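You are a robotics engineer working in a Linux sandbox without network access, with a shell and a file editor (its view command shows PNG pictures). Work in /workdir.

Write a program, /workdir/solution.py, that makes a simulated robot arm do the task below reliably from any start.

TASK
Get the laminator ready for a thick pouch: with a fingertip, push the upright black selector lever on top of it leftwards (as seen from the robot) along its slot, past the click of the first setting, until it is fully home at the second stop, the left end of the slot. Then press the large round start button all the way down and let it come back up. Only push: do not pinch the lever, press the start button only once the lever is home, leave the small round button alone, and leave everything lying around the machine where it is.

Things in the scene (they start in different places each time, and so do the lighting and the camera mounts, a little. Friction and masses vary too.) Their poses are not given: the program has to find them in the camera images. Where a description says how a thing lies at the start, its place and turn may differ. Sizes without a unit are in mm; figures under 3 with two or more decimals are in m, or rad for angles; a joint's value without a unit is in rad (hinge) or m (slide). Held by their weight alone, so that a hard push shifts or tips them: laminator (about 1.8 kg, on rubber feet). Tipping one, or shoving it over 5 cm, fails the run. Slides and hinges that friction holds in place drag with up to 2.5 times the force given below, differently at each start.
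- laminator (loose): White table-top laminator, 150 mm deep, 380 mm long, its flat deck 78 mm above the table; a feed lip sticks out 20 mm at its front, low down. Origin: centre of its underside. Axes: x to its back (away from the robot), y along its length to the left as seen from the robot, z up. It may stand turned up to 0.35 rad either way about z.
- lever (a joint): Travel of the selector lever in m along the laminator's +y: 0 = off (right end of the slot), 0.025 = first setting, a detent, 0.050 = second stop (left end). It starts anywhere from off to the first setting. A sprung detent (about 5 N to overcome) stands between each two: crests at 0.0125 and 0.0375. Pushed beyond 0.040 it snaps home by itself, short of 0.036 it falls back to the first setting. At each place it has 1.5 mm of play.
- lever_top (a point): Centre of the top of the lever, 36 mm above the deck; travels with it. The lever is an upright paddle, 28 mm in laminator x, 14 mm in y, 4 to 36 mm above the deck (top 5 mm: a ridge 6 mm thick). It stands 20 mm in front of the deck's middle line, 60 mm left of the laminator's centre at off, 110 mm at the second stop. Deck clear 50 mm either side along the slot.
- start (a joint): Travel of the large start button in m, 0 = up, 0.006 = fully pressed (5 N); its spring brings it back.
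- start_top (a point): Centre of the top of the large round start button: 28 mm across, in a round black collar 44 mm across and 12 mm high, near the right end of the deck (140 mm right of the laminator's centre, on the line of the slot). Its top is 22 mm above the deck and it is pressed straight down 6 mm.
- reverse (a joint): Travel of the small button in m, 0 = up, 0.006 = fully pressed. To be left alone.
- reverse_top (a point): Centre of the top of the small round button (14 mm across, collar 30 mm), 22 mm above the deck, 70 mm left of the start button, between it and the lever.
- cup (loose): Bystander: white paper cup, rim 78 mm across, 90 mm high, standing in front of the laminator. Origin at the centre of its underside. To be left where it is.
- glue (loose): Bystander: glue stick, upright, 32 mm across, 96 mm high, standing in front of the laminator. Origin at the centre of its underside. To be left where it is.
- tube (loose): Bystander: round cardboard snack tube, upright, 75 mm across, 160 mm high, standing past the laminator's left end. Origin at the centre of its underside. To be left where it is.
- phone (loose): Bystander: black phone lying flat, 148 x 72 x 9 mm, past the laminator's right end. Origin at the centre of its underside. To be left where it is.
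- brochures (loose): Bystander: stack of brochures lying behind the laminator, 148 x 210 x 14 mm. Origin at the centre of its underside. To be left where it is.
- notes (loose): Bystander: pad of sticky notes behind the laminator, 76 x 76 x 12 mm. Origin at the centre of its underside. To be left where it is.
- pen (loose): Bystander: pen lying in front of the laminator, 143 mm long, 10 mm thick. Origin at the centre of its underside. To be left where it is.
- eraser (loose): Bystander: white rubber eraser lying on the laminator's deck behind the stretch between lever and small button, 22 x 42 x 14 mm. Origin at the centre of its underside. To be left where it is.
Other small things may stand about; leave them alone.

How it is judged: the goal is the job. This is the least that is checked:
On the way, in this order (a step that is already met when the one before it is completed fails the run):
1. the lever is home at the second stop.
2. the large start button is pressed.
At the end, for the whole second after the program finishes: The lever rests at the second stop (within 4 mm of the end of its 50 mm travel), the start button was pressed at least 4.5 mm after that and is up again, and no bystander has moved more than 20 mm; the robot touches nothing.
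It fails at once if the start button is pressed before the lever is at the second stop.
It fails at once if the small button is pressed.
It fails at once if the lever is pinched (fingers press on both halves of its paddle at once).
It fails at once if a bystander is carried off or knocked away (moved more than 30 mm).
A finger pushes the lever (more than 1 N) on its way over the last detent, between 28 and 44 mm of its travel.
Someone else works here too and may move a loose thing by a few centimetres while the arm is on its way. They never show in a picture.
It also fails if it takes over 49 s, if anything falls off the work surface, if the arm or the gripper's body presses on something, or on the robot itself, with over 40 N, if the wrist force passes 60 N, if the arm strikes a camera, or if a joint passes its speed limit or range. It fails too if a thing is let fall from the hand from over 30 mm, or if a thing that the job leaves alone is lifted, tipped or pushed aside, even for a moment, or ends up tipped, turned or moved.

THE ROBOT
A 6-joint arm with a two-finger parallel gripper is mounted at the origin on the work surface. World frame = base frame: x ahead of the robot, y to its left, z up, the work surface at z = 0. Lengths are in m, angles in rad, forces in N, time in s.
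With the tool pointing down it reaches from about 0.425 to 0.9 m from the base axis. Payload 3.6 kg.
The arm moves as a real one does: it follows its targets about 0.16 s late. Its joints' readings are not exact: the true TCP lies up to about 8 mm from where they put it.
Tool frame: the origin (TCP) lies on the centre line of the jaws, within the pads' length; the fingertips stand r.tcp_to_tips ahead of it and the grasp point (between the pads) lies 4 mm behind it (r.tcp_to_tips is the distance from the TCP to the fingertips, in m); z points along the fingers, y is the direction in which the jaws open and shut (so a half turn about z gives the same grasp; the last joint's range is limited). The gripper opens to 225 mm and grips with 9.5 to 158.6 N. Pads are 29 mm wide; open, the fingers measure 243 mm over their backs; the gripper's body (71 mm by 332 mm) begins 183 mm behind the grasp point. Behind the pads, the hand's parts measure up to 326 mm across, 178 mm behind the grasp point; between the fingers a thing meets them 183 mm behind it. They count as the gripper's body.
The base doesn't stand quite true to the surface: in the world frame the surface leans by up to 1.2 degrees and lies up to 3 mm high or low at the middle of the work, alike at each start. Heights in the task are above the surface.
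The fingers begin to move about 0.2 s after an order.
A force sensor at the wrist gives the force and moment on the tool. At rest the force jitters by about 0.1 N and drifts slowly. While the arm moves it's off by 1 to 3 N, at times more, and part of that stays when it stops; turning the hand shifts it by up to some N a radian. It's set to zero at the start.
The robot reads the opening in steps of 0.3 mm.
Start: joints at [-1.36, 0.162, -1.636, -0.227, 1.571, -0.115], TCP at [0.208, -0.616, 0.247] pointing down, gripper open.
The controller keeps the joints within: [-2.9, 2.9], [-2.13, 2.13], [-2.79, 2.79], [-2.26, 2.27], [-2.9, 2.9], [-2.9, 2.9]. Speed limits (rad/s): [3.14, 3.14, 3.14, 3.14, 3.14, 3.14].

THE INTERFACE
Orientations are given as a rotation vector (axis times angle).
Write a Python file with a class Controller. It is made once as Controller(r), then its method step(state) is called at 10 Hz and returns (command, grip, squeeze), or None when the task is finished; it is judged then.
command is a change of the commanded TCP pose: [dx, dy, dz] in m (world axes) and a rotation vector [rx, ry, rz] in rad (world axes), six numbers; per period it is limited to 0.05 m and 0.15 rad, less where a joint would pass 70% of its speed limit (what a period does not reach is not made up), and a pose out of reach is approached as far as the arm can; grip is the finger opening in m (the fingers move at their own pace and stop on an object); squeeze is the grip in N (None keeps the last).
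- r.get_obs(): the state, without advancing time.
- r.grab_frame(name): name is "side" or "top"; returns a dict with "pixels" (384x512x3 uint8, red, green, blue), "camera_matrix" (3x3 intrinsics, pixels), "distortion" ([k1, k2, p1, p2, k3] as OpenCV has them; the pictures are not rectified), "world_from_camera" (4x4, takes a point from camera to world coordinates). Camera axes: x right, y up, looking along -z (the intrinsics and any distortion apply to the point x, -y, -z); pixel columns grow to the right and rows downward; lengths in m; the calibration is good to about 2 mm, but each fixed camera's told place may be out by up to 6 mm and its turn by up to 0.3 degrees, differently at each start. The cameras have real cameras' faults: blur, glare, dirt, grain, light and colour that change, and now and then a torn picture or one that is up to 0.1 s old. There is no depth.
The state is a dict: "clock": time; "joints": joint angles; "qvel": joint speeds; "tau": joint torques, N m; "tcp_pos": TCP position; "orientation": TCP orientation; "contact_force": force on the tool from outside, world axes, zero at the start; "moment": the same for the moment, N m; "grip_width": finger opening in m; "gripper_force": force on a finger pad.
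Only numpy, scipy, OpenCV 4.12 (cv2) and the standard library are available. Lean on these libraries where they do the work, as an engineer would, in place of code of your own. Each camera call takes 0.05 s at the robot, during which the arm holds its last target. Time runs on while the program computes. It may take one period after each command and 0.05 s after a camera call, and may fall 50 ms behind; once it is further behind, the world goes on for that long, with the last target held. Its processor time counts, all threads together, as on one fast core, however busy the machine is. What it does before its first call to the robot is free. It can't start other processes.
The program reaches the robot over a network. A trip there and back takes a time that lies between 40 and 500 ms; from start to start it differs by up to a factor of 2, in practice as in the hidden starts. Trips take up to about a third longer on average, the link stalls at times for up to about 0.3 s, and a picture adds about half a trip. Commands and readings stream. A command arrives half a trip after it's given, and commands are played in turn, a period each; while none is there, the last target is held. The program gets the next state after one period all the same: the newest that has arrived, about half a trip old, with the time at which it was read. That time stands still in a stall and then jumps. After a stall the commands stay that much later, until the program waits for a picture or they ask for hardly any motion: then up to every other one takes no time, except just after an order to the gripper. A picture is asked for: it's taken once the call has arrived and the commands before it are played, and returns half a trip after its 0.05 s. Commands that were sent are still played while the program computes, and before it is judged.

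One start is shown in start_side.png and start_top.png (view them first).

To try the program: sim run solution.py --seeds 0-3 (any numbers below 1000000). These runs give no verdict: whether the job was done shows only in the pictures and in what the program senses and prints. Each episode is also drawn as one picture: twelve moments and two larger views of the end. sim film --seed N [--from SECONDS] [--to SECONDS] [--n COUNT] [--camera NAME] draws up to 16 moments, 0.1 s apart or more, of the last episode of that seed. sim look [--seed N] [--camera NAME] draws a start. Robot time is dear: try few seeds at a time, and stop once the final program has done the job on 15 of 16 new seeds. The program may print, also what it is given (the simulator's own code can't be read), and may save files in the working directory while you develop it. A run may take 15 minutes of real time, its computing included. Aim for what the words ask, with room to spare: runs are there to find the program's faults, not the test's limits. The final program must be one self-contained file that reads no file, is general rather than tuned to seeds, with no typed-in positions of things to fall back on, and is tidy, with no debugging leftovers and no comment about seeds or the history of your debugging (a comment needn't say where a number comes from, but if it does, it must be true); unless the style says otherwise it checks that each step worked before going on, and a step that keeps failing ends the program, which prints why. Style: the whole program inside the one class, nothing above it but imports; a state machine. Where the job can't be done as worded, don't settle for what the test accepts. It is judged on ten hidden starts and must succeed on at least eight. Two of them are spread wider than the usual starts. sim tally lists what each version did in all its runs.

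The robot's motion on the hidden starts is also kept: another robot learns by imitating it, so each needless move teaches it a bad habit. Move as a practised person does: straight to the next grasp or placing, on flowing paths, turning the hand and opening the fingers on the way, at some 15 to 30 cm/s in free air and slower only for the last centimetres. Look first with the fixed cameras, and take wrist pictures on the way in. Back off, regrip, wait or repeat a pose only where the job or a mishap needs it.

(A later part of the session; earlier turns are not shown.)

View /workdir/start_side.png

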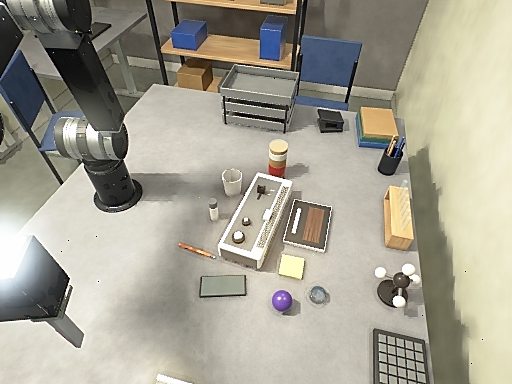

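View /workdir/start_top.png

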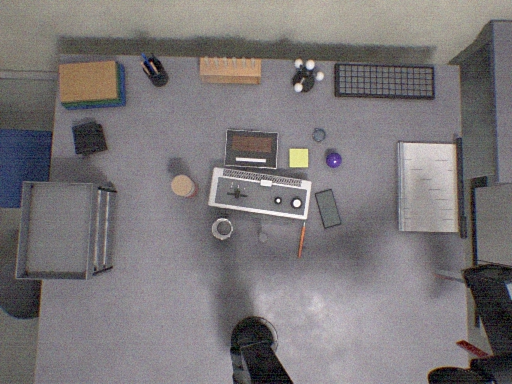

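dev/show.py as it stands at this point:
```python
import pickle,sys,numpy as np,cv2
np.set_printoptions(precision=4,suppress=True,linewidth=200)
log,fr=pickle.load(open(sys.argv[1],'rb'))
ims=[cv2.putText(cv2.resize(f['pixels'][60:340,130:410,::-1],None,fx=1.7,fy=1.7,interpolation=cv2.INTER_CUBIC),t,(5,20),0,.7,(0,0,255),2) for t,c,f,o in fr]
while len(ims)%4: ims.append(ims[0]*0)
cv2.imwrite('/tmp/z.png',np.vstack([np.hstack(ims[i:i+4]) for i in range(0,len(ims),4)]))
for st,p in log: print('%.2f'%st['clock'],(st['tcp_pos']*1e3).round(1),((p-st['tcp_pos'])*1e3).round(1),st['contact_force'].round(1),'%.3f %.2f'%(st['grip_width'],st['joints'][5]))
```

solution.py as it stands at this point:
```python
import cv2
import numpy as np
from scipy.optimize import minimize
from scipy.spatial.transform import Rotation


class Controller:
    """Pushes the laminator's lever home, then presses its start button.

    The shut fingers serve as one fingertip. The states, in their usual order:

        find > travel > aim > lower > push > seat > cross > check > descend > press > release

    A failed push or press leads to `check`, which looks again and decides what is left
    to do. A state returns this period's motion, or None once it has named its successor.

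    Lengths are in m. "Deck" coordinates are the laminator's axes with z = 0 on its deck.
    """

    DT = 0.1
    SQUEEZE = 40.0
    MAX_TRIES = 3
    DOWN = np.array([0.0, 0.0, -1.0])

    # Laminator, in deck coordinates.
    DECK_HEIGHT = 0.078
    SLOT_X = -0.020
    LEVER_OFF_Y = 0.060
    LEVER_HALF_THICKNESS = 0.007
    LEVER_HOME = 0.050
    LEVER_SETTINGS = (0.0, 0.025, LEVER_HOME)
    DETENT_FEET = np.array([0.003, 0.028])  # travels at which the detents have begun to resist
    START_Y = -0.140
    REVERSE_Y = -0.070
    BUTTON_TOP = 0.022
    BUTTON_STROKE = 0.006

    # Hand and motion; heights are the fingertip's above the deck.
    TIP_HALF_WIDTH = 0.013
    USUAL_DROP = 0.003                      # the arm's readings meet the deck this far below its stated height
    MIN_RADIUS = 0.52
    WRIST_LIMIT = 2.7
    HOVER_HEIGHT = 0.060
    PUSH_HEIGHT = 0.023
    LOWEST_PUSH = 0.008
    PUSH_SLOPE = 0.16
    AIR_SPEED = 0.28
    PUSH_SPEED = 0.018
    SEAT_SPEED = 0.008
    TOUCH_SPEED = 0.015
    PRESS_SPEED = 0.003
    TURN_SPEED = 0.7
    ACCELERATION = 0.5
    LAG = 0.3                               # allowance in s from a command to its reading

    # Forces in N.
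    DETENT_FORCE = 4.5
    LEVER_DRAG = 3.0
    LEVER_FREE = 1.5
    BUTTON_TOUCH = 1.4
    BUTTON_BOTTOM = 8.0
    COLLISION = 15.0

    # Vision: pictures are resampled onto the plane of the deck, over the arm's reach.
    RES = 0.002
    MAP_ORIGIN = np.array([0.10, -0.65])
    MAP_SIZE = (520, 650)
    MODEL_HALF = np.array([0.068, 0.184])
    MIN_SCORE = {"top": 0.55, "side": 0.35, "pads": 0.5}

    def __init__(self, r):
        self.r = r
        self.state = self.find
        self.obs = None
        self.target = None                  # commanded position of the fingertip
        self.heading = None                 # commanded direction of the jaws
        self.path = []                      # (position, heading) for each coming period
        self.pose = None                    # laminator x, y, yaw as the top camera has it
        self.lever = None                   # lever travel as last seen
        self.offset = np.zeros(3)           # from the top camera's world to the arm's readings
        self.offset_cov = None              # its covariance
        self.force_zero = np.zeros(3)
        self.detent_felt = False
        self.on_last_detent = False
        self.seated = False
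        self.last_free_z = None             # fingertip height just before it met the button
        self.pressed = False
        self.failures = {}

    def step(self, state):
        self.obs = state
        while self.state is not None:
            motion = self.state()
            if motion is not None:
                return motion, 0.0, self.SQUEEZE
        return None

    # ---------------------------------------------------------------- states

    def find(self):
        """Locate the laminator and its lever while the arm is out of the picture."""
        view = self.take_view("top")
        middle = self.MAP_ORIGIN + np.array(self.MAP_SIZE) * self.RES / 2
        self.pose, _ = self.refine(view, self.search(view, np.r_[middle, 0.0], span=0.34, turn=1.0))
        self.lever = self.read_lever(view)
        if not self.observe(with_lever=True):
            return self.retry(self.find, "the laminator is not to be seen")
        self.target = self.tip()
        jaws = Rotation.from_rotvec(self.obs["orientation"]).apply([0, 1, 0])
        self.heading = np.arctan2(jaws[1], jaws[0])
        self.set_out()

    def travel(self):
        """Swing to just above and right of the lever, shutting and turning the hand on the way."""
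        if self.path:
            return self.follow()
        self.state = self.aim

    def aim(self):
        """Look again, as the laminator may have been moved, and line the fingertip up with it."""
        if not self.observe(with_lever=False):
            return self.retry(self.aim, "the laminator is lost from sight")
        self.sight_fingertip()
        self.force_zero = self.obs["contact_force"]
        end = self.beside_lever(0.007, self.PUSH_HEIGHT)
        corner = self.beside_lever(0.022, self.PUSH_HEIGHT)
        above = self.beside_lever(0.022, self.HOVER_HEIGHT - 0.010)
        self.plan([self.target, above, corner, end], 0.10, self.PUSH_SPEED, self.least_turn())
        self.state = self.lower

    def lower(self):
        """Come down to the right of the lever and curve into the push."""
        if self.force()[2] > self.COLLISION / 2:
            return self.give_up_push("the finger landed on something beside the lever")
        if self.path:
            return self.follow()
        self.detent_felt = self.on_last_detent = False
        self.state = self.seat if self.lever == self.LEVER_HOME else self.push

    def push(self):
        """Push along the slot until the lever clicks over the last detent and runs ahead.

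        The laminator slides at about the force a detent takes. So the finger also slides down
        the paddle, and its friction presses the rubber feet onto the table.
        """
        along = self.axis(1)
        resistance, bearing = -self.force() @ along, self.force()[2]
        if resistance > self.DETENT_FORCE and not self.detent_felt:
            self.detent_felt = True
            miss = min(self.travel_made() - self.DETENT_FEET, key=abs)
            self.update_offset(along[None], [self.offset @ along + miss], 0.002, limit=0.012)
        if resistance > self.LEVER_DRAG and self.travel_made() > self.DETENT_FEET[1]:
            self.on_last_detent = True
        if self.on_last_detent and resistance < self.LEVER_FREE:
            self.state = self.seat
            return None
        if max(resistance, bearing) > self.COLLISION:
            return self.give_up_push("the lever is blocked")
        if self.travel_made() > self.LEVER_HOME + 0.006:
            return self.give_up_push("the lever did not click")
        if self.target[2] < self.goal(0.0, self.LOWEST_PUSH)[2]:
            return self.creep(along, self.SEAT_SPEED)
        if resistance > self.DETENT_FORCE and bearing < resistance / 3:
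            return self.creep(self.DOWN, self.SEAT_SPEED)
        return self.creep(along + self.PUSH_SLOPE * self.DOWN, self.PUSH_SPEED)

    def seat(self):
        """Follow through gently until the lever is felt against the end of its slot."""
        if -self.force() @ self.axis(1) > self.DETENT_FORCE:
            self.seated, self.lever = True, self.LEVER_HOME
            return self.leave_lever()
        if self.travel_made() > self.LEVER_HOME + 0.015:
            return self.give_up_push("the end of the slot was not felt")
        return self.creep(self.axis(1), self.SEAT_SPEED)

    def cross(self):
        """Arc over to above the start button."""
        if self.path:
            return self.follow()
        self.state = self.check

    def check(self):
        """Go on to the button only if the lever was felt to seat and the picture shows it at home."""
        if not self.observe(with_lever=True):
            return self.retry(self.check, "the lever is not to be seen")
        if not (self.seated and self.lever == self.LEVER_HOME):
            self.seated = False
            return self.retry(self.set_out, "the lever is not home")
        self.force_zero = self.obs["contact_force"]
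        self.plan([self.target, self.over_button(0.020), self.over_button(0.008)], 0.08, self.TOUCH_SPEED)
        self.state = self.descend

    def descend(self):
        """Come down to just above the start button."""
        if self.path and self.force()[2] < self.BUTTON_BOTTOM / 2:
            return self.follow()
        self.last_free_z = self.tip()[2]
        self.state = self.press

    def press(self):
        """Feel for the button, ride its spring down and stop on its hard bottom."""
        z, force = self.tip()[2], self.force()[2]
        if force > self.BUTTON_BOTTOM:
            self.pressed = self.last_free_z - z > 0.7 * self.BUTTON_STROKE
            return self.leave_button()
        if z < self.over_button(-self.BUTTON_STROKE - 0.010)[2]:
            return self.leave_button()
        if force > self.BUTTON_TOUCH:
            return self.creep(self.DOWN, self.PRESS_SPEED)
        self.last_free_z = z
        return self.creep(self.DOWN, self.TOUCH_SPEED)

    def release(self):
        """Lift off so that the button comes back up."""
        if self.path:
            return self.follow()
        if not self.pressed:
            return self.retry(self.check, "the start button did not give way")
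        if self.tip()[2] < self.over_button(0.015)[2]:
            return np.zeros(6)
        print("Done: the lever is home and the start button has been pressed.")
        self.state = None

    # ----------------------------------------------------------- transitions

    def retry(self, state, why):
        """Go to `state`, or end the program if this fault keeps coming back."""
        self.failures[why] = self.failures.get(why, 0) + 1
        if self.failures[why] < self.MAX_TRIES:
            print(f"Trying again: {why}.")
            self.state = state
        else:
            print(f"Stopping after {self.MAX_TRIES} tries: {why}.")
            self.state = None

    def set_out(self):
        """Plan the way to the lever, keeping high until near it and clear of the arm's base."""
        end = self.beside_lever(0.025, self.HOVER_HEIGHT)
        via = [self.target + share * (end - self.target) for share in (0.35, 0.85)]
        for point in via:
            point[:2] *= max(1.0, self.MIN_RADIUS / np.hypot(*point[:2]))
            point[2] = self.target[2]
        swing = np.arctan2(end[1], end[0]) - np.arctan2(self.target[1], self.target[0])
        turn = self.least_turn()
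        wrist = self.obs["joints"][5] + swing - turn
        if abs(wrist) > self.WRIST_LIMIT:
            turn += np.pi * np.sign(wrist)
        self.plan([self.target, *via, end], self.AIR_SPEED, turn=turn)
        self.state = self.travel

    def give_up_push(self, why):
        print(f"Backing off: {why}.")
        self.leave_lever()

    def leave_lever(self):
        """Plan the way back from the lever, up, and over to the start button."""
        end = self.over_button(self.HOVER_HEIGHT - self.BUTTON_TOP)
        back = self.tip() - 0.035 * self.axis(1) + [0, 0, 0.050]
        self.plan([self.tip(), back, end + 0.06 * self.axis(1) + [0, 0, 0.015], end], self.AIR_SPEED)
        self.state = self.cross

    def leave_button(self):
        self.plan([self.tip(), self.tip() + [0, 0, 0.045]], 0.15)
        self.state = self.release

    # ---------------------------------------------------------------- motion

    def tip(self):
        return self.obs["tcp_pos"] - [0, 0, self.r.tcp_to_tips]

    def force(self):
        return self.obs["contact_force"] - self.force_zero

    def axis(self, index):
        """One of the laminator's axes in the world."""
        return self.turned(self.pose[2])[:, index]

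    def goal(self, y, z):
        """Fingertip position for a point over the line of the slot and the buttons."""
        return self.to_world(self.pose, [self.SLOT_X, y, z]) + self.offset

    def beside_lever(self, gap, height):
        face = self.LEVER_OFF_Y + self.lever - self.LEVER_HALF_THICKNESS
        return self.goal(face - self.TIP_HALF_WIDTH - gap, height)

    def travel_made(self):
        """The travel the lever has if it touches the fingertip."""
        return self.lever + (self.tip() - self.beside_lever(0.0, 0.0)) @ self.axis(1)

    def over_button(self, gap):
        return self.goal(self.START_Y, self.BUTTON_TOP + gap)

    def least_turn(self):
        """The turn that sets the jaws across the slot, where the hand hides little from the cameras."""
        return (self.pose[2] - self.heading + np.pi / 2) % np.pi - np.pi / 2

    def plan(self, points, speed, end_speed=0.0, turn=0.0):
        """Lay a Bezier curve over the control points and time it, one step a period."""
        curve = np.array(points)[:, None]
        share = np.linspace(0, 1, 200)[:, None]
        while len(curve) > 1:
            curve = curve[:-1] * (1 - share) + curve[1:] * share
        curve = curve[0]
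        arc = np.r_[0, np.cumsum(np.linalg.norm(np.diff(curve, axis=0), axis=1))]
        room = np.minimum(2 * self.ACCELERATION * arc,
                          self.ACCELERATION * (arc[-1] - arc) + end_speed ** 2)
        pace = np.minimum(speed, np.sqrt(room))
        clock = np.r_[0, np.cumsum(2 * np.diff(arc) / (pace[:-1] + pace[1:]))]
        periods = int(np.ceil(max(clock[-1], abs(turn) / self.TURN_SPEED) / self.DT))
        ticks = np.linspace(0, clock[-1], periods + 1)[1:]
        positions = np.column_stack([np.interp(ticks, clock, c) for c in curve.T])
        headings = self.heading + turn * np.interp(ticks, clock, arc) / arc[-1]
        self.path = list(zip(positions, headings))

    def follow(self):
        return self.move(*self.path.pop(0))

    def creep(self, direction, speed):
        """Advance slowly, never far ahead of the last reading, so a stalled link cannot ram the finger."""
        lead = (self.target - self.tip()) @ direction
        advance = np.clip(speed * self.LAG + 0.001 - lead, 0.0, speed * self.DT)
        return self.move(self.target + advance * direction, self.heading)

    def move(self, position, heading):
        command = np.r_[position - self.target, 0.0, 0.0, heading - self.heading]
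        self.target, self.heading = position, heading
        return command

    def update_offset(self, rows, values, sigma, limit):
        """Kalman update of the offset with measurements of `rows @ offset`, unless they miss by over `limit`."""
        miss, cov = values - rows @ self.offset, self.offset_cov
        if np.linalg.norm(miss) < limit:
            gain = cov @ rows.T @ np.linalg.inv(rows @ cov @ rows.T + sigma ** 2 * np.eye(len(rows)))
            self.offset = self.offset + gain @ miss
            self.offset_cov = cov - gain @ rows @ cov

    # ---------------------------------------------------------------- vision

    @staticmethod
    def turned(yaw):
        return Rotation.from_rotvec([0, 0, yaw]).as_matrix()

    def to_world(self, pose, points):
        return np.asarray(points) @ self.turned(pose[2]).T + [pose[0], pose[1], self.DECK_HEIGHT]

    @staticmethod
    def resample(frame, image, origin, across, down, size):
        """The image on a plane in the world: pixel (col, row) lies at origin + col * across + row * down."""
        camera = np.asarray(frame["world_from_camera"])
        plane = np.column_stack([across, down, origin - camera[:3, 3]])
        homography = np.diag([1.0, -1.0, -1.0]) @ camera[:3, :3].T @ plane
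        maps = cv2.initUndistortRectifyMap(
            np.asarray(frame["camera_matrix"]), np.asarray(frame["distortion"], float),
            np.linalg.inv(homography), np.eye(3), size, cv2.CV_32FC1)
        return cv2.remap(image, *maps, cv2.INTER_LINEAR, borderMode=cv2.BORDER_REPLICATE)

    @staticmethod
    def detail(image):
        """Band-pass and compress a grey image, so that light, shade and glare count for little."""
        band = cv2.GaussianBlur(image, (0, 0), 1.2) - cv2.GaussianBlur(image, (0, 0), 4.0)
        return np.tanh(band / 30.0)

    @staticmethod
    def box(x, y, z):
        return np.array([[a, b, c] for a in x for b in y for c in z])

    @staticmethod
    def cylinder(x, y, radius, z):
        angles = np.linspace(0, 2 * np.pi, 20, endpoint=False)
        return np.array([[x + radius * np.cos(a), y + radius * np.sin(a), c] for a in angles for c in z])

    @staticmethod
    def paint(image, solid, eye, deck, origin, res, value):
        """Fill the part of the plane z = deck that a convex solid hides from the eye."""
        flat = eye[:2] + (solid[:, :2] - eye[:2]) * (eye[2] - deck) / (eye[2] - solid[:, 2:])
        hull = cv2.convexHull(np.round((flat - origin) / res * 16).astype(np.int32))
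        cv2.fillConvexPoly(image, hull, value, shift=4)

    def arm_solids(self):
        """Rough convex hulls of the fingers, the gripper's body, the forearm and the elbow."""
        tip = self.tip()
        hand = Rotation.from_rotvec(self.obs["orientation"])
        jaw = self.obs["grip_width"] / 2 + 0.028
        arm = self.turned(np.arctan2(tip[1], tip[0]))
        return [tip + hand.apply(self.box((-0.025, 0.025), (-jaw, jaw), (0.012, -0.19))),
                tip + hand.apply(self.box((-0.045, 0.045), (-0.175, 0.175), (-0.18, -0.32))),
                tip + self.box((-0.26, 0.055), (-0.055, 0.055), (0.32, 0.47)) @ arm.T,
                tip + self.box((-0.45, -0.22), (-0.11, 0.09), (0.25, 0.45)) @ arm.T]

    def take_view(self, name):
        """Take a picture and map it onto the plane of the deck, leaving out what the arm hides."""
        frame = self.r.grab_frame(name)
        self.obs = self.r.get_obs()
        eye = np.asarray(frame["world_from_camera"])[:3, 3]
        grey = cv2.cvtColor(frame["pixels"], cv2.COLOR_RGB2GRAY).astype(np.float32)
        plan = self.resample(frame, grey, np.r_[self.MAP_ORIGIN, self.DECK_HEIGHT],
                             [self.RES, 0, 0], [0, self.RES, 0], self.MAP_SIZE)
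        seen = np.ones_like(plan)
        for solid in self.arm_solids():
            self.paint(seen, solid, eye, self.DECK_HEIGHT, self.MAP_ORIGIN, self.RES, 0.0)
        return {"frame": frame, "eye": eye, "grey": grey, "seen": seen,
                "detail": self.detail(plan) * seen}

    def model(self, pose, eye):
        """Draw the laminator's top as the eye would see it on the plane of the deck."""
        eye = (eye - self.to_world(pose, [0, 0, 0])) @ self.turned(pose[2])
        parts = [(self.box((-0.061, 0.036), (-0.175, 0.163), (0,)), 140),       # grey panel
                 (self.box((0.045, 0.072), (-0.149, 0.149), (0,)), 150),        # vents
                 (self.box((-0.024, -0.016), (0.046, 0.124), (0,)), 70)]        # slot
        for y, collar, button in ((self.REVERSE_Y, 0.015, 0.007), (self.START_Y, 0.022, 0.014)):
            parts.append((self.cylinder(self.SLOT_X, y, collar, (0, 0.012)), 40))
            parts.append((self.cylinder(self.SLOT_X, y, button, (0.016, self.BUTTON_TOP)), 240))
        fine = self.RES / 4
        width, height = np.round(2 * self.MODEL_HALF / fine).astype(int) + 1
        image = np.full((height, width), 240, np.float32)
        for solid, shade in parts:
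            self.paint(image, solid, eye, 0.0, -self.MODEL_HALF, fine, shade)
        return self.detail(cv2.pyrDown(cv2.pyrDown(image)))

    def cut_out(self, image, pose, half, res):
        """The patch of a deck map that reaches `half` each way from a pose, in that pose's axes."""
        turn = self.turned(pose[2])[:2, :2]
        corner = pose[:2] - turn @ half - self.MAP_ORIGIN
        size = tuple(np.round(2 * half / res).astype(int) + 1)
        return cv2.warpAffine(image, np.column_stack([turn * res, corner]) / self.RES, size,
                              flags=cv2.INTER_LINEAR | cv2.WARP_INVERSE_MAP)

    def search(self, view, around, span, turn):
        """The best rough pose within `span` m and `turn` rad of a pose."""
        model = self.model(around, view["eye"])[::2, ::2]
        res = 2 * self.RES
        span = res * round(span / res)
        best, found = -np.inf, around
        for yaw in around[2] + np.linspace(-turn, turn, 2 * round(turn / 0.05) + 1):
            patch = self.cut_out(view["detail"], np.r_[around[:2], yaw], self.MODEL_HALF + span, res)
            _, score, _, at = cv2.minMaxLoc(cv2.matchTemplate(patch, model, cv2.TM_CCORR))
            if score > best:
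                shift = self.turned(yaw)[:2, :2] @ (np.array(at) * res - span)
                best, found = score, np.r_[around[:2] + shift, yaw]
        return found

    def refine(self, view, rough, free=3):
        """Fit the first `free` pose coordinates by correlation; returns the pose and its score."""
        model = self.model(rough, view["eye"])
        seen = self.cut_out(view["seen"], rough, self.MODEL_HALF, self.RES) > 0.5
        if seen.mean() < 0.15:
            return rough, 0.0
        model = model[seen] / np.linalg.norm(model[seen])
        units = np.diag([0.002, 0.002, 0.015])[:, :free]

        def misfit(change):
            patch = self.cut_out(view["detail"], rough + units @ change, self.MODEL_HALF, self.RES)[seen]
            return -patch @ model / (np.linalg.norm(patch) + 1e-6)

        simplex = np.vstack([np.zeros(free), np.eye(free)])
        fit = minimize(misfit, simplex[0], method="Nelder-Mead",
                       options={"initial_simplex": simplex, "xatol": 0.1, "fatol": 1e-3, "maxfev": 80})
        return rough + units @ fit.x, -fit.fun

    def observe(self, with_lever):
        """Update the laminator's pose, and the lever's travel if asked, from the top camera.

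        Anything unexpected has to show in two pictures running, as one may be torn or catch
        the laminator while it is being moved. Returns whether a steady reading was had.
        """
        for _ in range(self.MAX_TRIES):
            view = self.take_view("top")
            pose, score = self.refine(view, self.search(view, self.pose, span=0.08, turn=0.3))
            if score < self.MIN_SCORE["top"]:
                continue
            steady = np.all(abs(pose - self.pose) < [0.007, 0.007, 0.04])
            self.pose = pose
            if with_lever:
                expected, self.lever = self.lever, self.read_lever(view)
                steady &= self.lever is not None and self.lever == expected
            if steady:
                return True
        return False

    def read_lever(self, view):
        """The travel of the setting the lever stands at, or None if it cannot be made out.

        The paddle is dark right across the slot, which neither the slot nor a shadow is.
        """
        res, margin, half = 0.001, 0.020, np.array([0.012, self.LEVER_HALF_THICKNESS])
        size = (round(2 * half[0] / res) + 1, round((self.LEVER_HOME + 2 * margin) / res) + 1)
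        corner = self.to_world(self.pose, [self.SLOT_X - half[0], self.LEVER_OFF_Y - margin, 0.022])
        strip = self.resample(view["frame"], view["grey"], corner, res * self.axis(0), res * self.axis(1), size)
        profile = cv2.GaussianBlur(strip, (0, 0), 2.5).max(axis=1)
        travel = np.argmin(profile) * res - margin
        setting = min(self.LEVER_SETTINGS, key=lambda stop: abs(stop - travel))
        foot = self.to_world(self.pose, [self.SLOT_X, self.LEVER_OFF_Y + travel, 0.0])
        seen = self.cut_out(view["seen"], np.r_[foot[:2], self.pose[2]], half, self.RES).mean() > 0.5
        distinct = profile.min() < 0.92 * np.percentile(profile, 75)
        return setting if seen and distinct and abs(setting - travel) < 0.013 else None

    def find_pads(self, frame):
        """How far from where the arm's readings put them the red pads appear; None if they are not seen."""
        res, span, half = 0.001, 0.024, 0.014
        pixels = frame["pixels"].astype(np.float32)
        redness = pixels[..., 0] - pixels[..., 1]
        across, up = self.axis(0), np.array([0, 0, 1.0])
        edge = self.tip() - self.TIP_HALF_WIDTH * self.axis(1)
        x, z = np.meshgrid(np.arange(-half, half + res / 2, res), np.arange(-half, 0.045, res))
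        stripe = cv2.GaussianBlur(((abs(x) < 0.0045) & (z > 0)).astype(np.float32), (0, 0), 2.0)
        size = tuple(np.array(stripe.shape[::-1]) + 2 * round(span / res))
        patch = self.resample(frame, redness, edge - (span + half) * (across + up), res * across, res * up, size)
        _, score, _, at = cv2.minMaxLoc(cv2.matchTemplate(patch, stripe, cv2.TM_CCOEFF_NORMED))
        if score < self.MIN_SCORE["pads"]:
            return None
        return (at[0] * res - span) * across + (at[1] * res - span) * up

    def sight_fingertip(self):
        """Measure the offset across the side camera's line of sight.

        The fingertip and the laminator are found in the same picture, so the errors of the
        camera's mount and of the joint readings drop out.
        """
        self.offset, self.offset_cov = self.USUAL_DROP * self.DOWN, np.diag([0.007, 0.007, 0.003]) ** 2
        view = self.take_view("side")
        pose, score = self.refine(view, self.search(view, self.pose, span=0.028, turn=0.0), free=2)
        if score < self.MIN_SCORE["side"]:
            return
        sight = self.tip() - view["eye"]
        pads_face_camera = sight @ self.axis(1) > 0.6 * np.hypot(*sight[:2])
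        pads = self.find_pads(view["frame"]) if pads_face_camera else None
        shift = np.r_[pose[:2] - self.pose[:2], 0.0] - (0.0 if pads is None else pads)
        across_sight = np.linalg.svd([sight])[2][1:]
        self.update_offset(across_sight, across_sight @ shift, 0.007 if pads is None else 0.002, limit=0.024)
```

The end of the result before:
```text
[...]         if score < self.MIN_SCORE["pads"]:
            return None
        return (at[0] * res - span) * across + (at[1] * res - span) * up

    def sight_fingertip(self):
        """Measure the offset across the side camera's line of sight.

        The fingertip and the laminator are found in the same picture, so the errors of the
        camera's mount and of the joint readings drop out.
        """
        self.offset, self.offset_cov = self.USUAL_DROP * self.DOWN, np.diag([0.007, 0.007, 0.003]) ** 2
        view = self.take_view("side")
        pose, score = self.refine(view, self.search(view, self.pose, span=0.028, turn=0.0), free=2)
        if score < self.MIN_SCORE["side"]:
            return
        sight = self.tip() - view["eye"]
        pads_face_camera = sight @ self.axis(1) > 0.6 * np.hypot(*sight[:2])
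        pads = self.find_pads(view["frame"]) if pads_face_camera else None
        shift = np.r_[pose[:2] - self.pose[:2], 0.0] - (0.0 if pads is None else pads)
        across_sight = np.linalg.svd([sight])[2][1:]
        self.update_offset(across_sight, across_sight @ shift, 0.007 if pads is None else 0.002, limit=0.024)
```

```bash
cd /workdir; python - <<'E'
s=open('solution.py').read()
def rep(a,b):
    global s
    assert s.count(a)==1,a
    s=s.replace(a,b)
rep('''        self.obs = state
        while''','''        self.obs = state
        if state["clock"] > self.TIME_LIMIT:
            print(f"Stopping: out of time in the step '{self.state.__name__}'.")
            return None
        while''')
rep('    MAX_TRIES = 3\n','    MAX_TRIES = 3\n    TIME_LIMIT = 46.0\n')
rep('''            motion = self.state()
''','''            motion = self.state()
''')
open('solution.py','w').write(s)
E
sim run solution.py --seeds 200-207
```

```text
seed 200: ran (14.73 s, 0.06 s of it while the program computed)
  peaks (forces smoothed over 0.04 s; joint_speed as a share of its limit): {'wrist_N': 18.27, 'joint_speed': 0.2}
  printed:
    Done: the lever is home and the start button has been pressed.
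seed 201: ran (14.7 s, 0.07 s of it while the program computed)
  peaks (forces smoothed over 0.04 s; joint_speed as a share of its limit): {'wrist_N': 18.65, 'joint_speed': 0.19}
  printed:
    Done: the lever is home and the start button has been pressed.
seed 202: ran (16.04 s, 0.06 s of it while the program computed)
  peaks (forces smoothed over 0.04 s; joint_speed as a share of its limit): {'wrist_N': 19.56, 'joint_speed': 0.29}
  printed:
    Done: the lever is home and the start button has been pressed.
seed 203: ran (14.37 s, 0.06 s of it while the program computed)
  peaks (forces smoothed over 0.04 s; joint_speed as a share of its limit): {'wrist_N': 25.52, 'joint_speed': 0.23}
  printed:
    Done: the lever is home and the start button has been pressed.
seed 204: ran (17.52 s, 0.05 s of it while the program computed)
  peaks (forces smoothed over 0.04 s; joint_speed as a share of its limit): {'wrist_N': 23.78, 'joint_speed': 0.22}
  printed:
    Done: the lever is home and the start button has been pressed.
seed 205: ran (16.61 s, 0.06 s of it while the program computed)
  peaks (forces smoothed over 0.04 s; joint_speed as a share of its limit): {'wrist_N': 19.38, 'joint_speed': 0.2}
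  printed:
    Done: the lever is home and the start button has been pressed.
seed 206: ran (16.32 s, 0.05 s of it while the program computed)
  peaks (forces smoothed over 0.04 s; joint_speed as a share of its limit): {'wrist_N': 22.18, 'joint_speed': 0.24}
  printed:
    Done: the lever is home and the start button has been pressed.
seed 207: ran (15.26 s, 0.05 s of it while the program computed)
  peaks (forces smoothed over 0.04 s; joint_speed as a share of its limit): {'wrist_N': 21.77, 'joint_speed': 0.19}
  printed:
    Done: the lever is home and the start button has been pressed.
seed 200 drawn, picture: /workdir/pics/film_22_200.png
seed 201 drawn, picture: /workdir/pics/film_22_201.png
seed 202 drawn, picture: /workdir/pics/film_22_202.png
seed 203 drawn, picture: /workdir/pics/film_22_203.png
seed 204 drawn, picture: /workdir/pics/film_22_204.png
seed 205 drawn, picture: /workdir/pics/film_22_205.png
seed 206 drawn, picture: /workdir/pics/film_22_206.png
seed 207 drawn, picture: /workdir/pics/film_22_207.png
8 run
```

```bash
cd /workdir; cat > dev/ends.py <<'E'
import sys,cv2,numpy as np
T=[]
for fn in sys.argv[1:]:
    im=cv2.imread(fn); g=cv2.cvtColor(im,cv2.COLOR_BGR2GRAY)
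    a=g[0:225,0:300]; b=g[450:675,900:1200]
    d=cv2.resize(np.dstack([a,a,b])[70:220,90:240],(420,420),interpolation=cv2.INTER_CUBIC)
    top=cv2.resize(im[675+100:675+330,170:440],(493,420),interpolation=cv2.INTER_CUBIC)
    T.append(cv2.putText(np.hstack([d,top]),fn[-7:-4],(5,25),0,.8,(0,255,0),2))
cv2.imwrite('/tmp/z.png',np.vstack([np.hstack(T[i:i+2]) for i in range(0,len(T),2)]))
E
python dev/ends.py pics/film_22_20*.png
```

View /tmp/z.png

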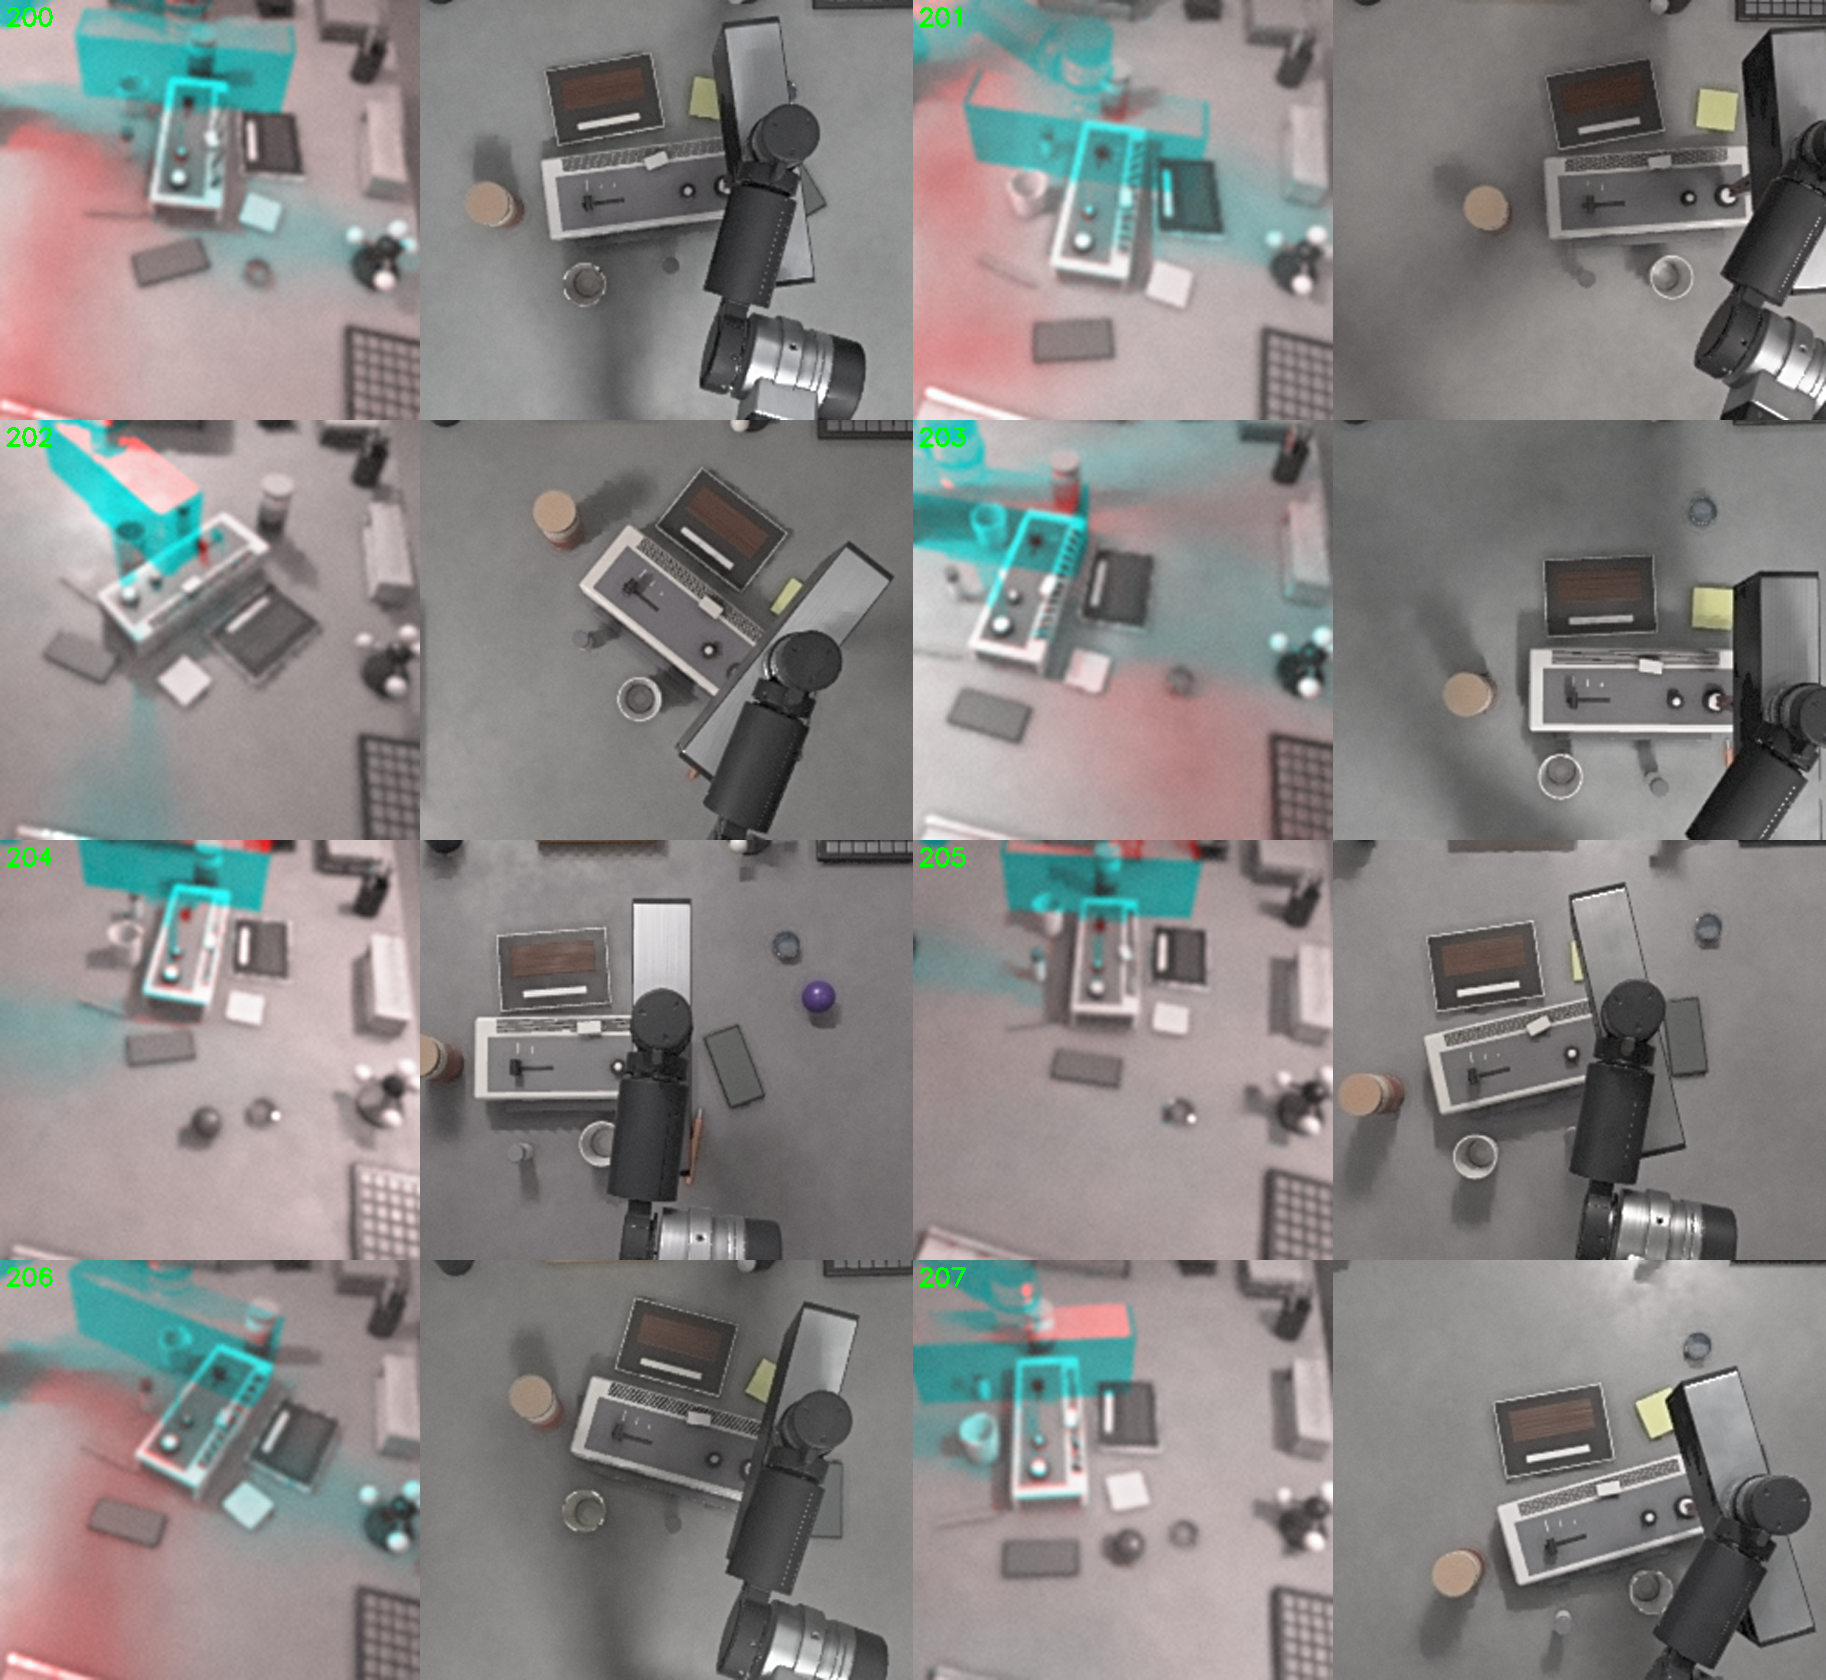

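```bash
cd /workdir; sim run solution.py --seeds 208-215 | grep -v drawn; python dev/ends.py $(ls pics/film_*_20[89].png pics/film_*_21[0-5].png); sim tally
```

View /tmp/z.png

```text
seed 208: ran (15.26 s, 0.06 s of it while the program computed)
  peaks (forces smoothed over 0.04 s; joint_speed as a share of its limit): {'wrist_N': 19.05, 'joint_speed': 0.18}
  printed:
    Done: the lever is home and the start button has been pressed.
seed 209: ran (15.84 s, 0.06 s of it while the program computed)
  peaks (forces smoothed over 0.04 s; joint_speed as a share of its limit): {'wrist_N': 20.18, 'joint_speed': 0.2}
  printed:
    Done: the lever is home and the start button has been pressed.
seed 210: ran (17.13 s, 0.06 s of it while the program computed)
  peaks (forces smoothed over 0.04 s; joint_speed as a share of its limit): {'wrist_N': 22.93, 'joint_speed': 0.19}
  printed:
    Done: the lever is home and the start button has been pressed.
seed 211: ran (17.77 s, 0.06 s of it while the program computed)
  peaks (forces smoothed over 0.04 s; joint_speed as a share of its limit): {'wrist_N': 25.33, 'joint_speed': 0.25}
  printed:
    Done: the lever is home and the start button has been pressed.
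seed 212: ran (14.55 s, 0.05 s of it while the program computed)
  peaks (forces smoothed over 0.04 s; joint_speed as a share of its limit): {'wrist_N': 18.64, 'joint_speed': 0.21}
  printed:
    Done: the lever is home and the start button has been pressed.
seed 213: ran (16.73 s, 0.05 s of it while the program computed)
  peaks (forces smoothed over 0.04 s; joint_speed as a share of its limit): {'wrist_N': 19.18, 'joint_speed': 0.19}
  printed:
    Done: the lever is home and the start button has been pressed.
seed 214: ran (15.89 s, 0.05 s of it while the program computed)
  peaks (forces smoothed over 0.04 s; joint_speed as a share of its limit): {'wrist_N': 24.78, 'joint_speed': 0.2}
  printed:
    Done: the lever is home and the start button has been pressed.
seed 215: ran (16.4 s, 0.05 s of it while the program computed)
  peaks (forces smoothed over 0.04 s; joint_speed as a share of its limit): {'wrist_N': 23.26, 'joint_speed': 0.24}
  printed:
    Done: the lever is home and the start button has been pressed.
8 run
version 1, dev/probe.py: 2 runs, on seeds 1-2; peak wrist force 0 N, highest fall 0 mm, largest shift of a thing to be left alone 0 mm
version 2, dev/v0.py: 1 runs, on seeds 1; peak wrist force 42 N, highest fall 0 mm, largest shift of a thing to be left alone 33 mm
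version 3, dev/logged.py: 3 runs, on seeds 1-3; peak wrist force 28 N, highest fall 0 mm, largest shift of a thing to be left alone 10 mm
version 4, dev/logged.py: 4 runs, on seeds 3-6; peak wrist force 32 N, highest fall 0 mm, largest shift of a thing to be left alone 4 mm
version 5, dev/faulty.py: 1 runs, on seeds 107; peak wrist force 35 N, highest fall 0 mm, largest shift of a thing to be left alone 3 mm
version 6, dev/logged.py: 3 runs, on seeds 102,121,125; peak wrist force 36 N, highest fall 0 mm, largest shift of a thing to be left alone 2 mm
version 7, solution.py as it stands: 16 runs, on seeds 200-215; peak wrist force 26 N, highest fall 0 mm, largest shift of a thing to be left alone 7 mm
```

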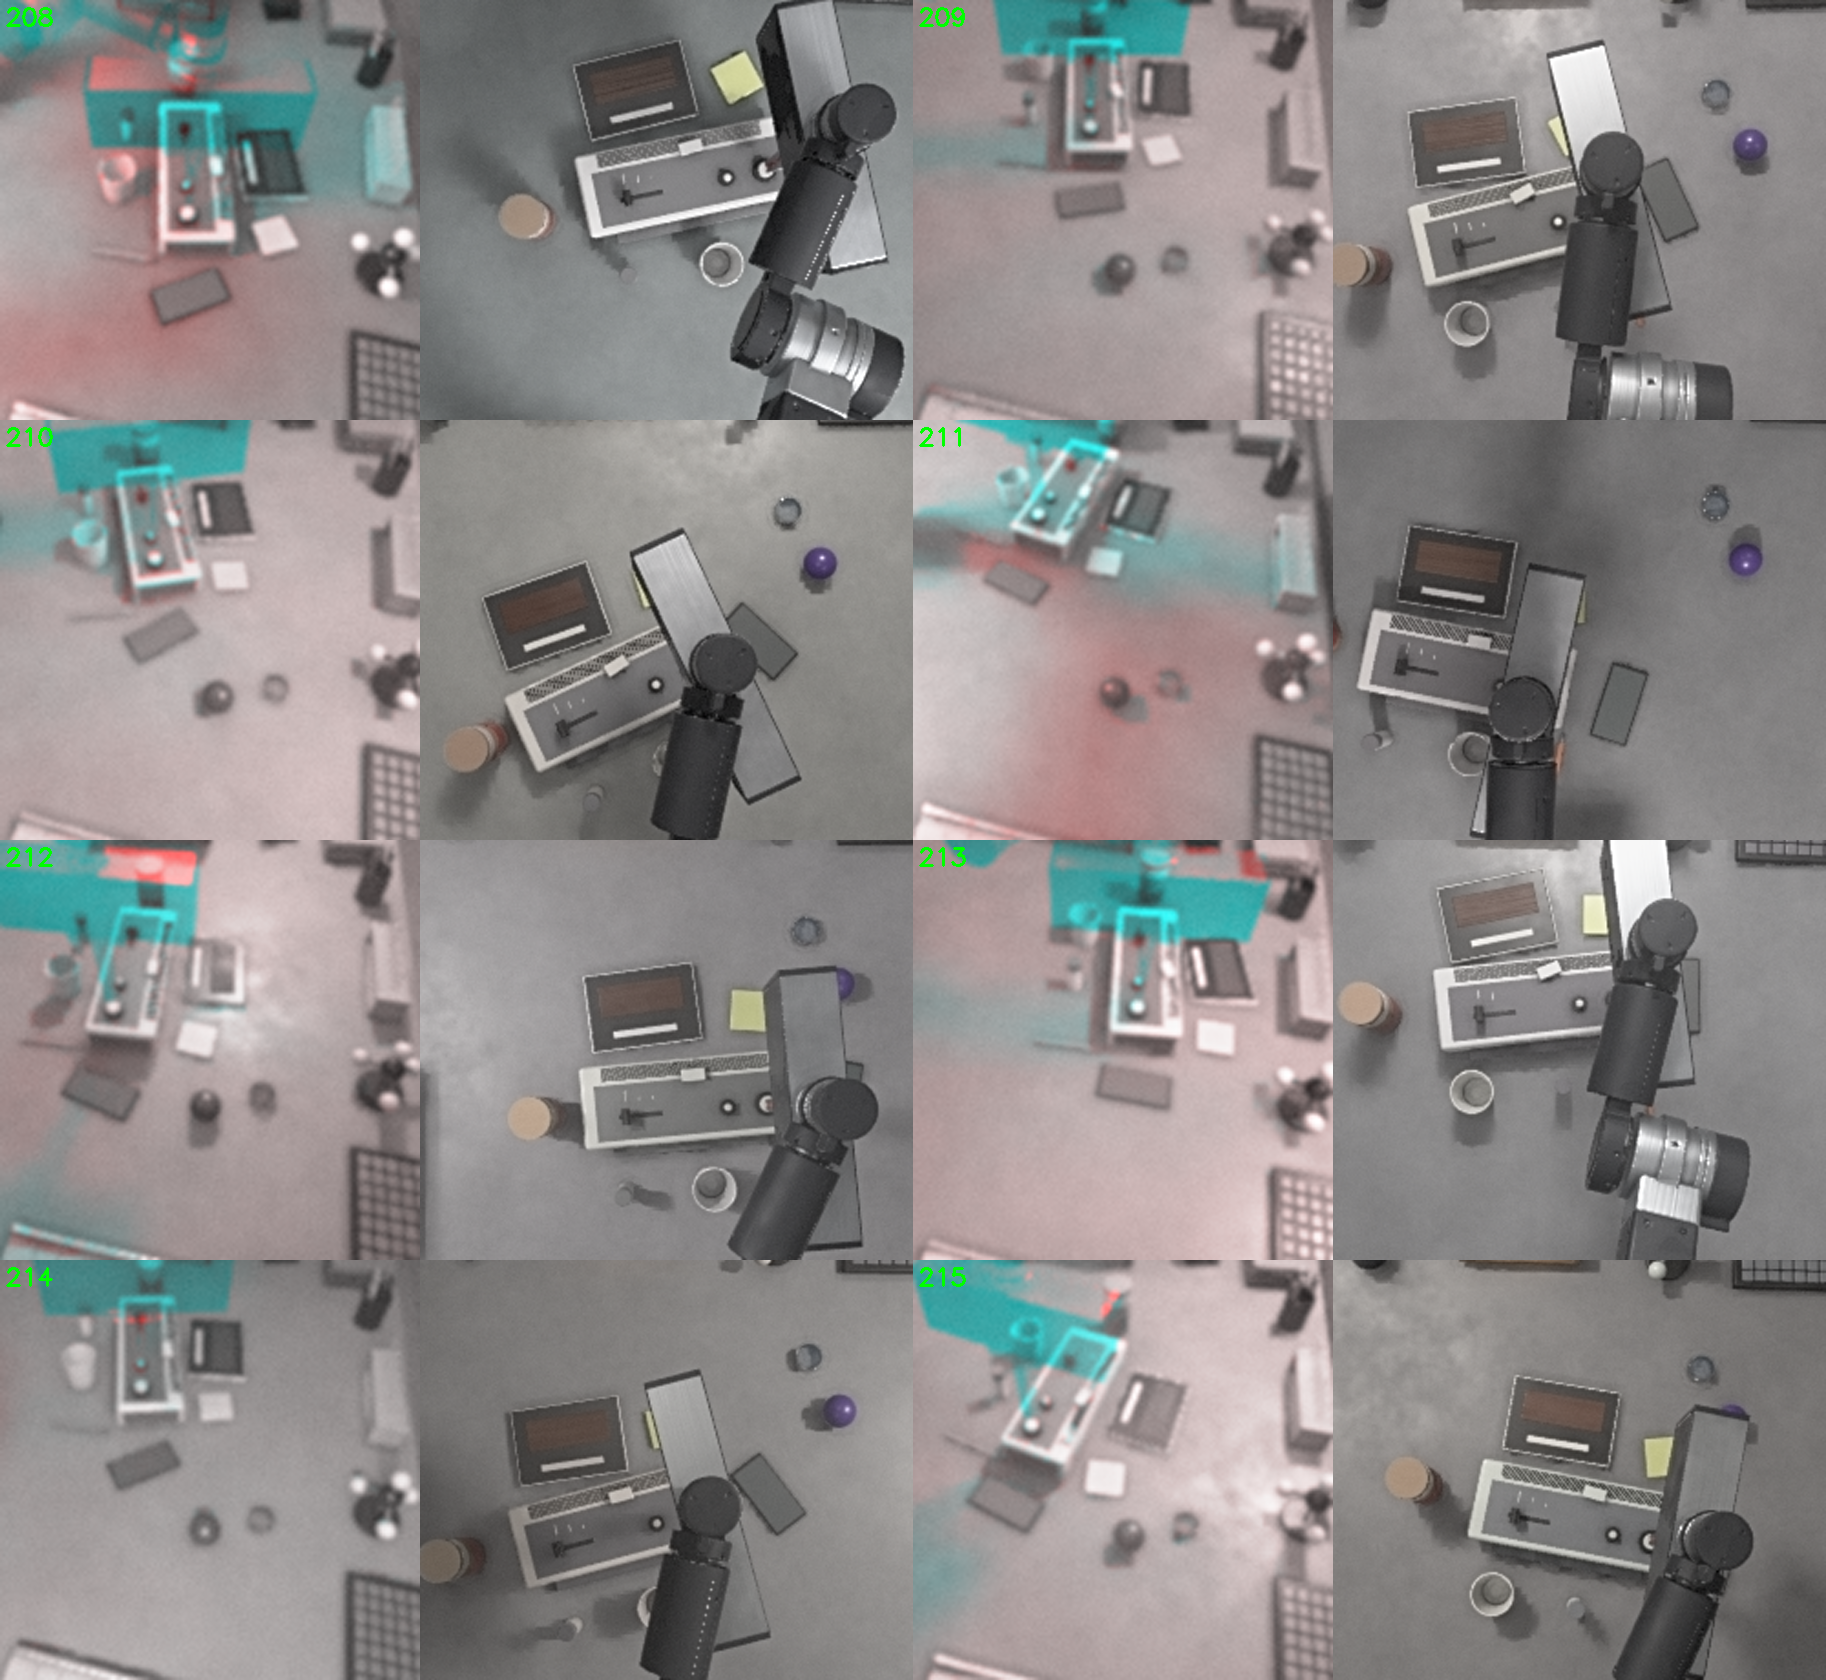

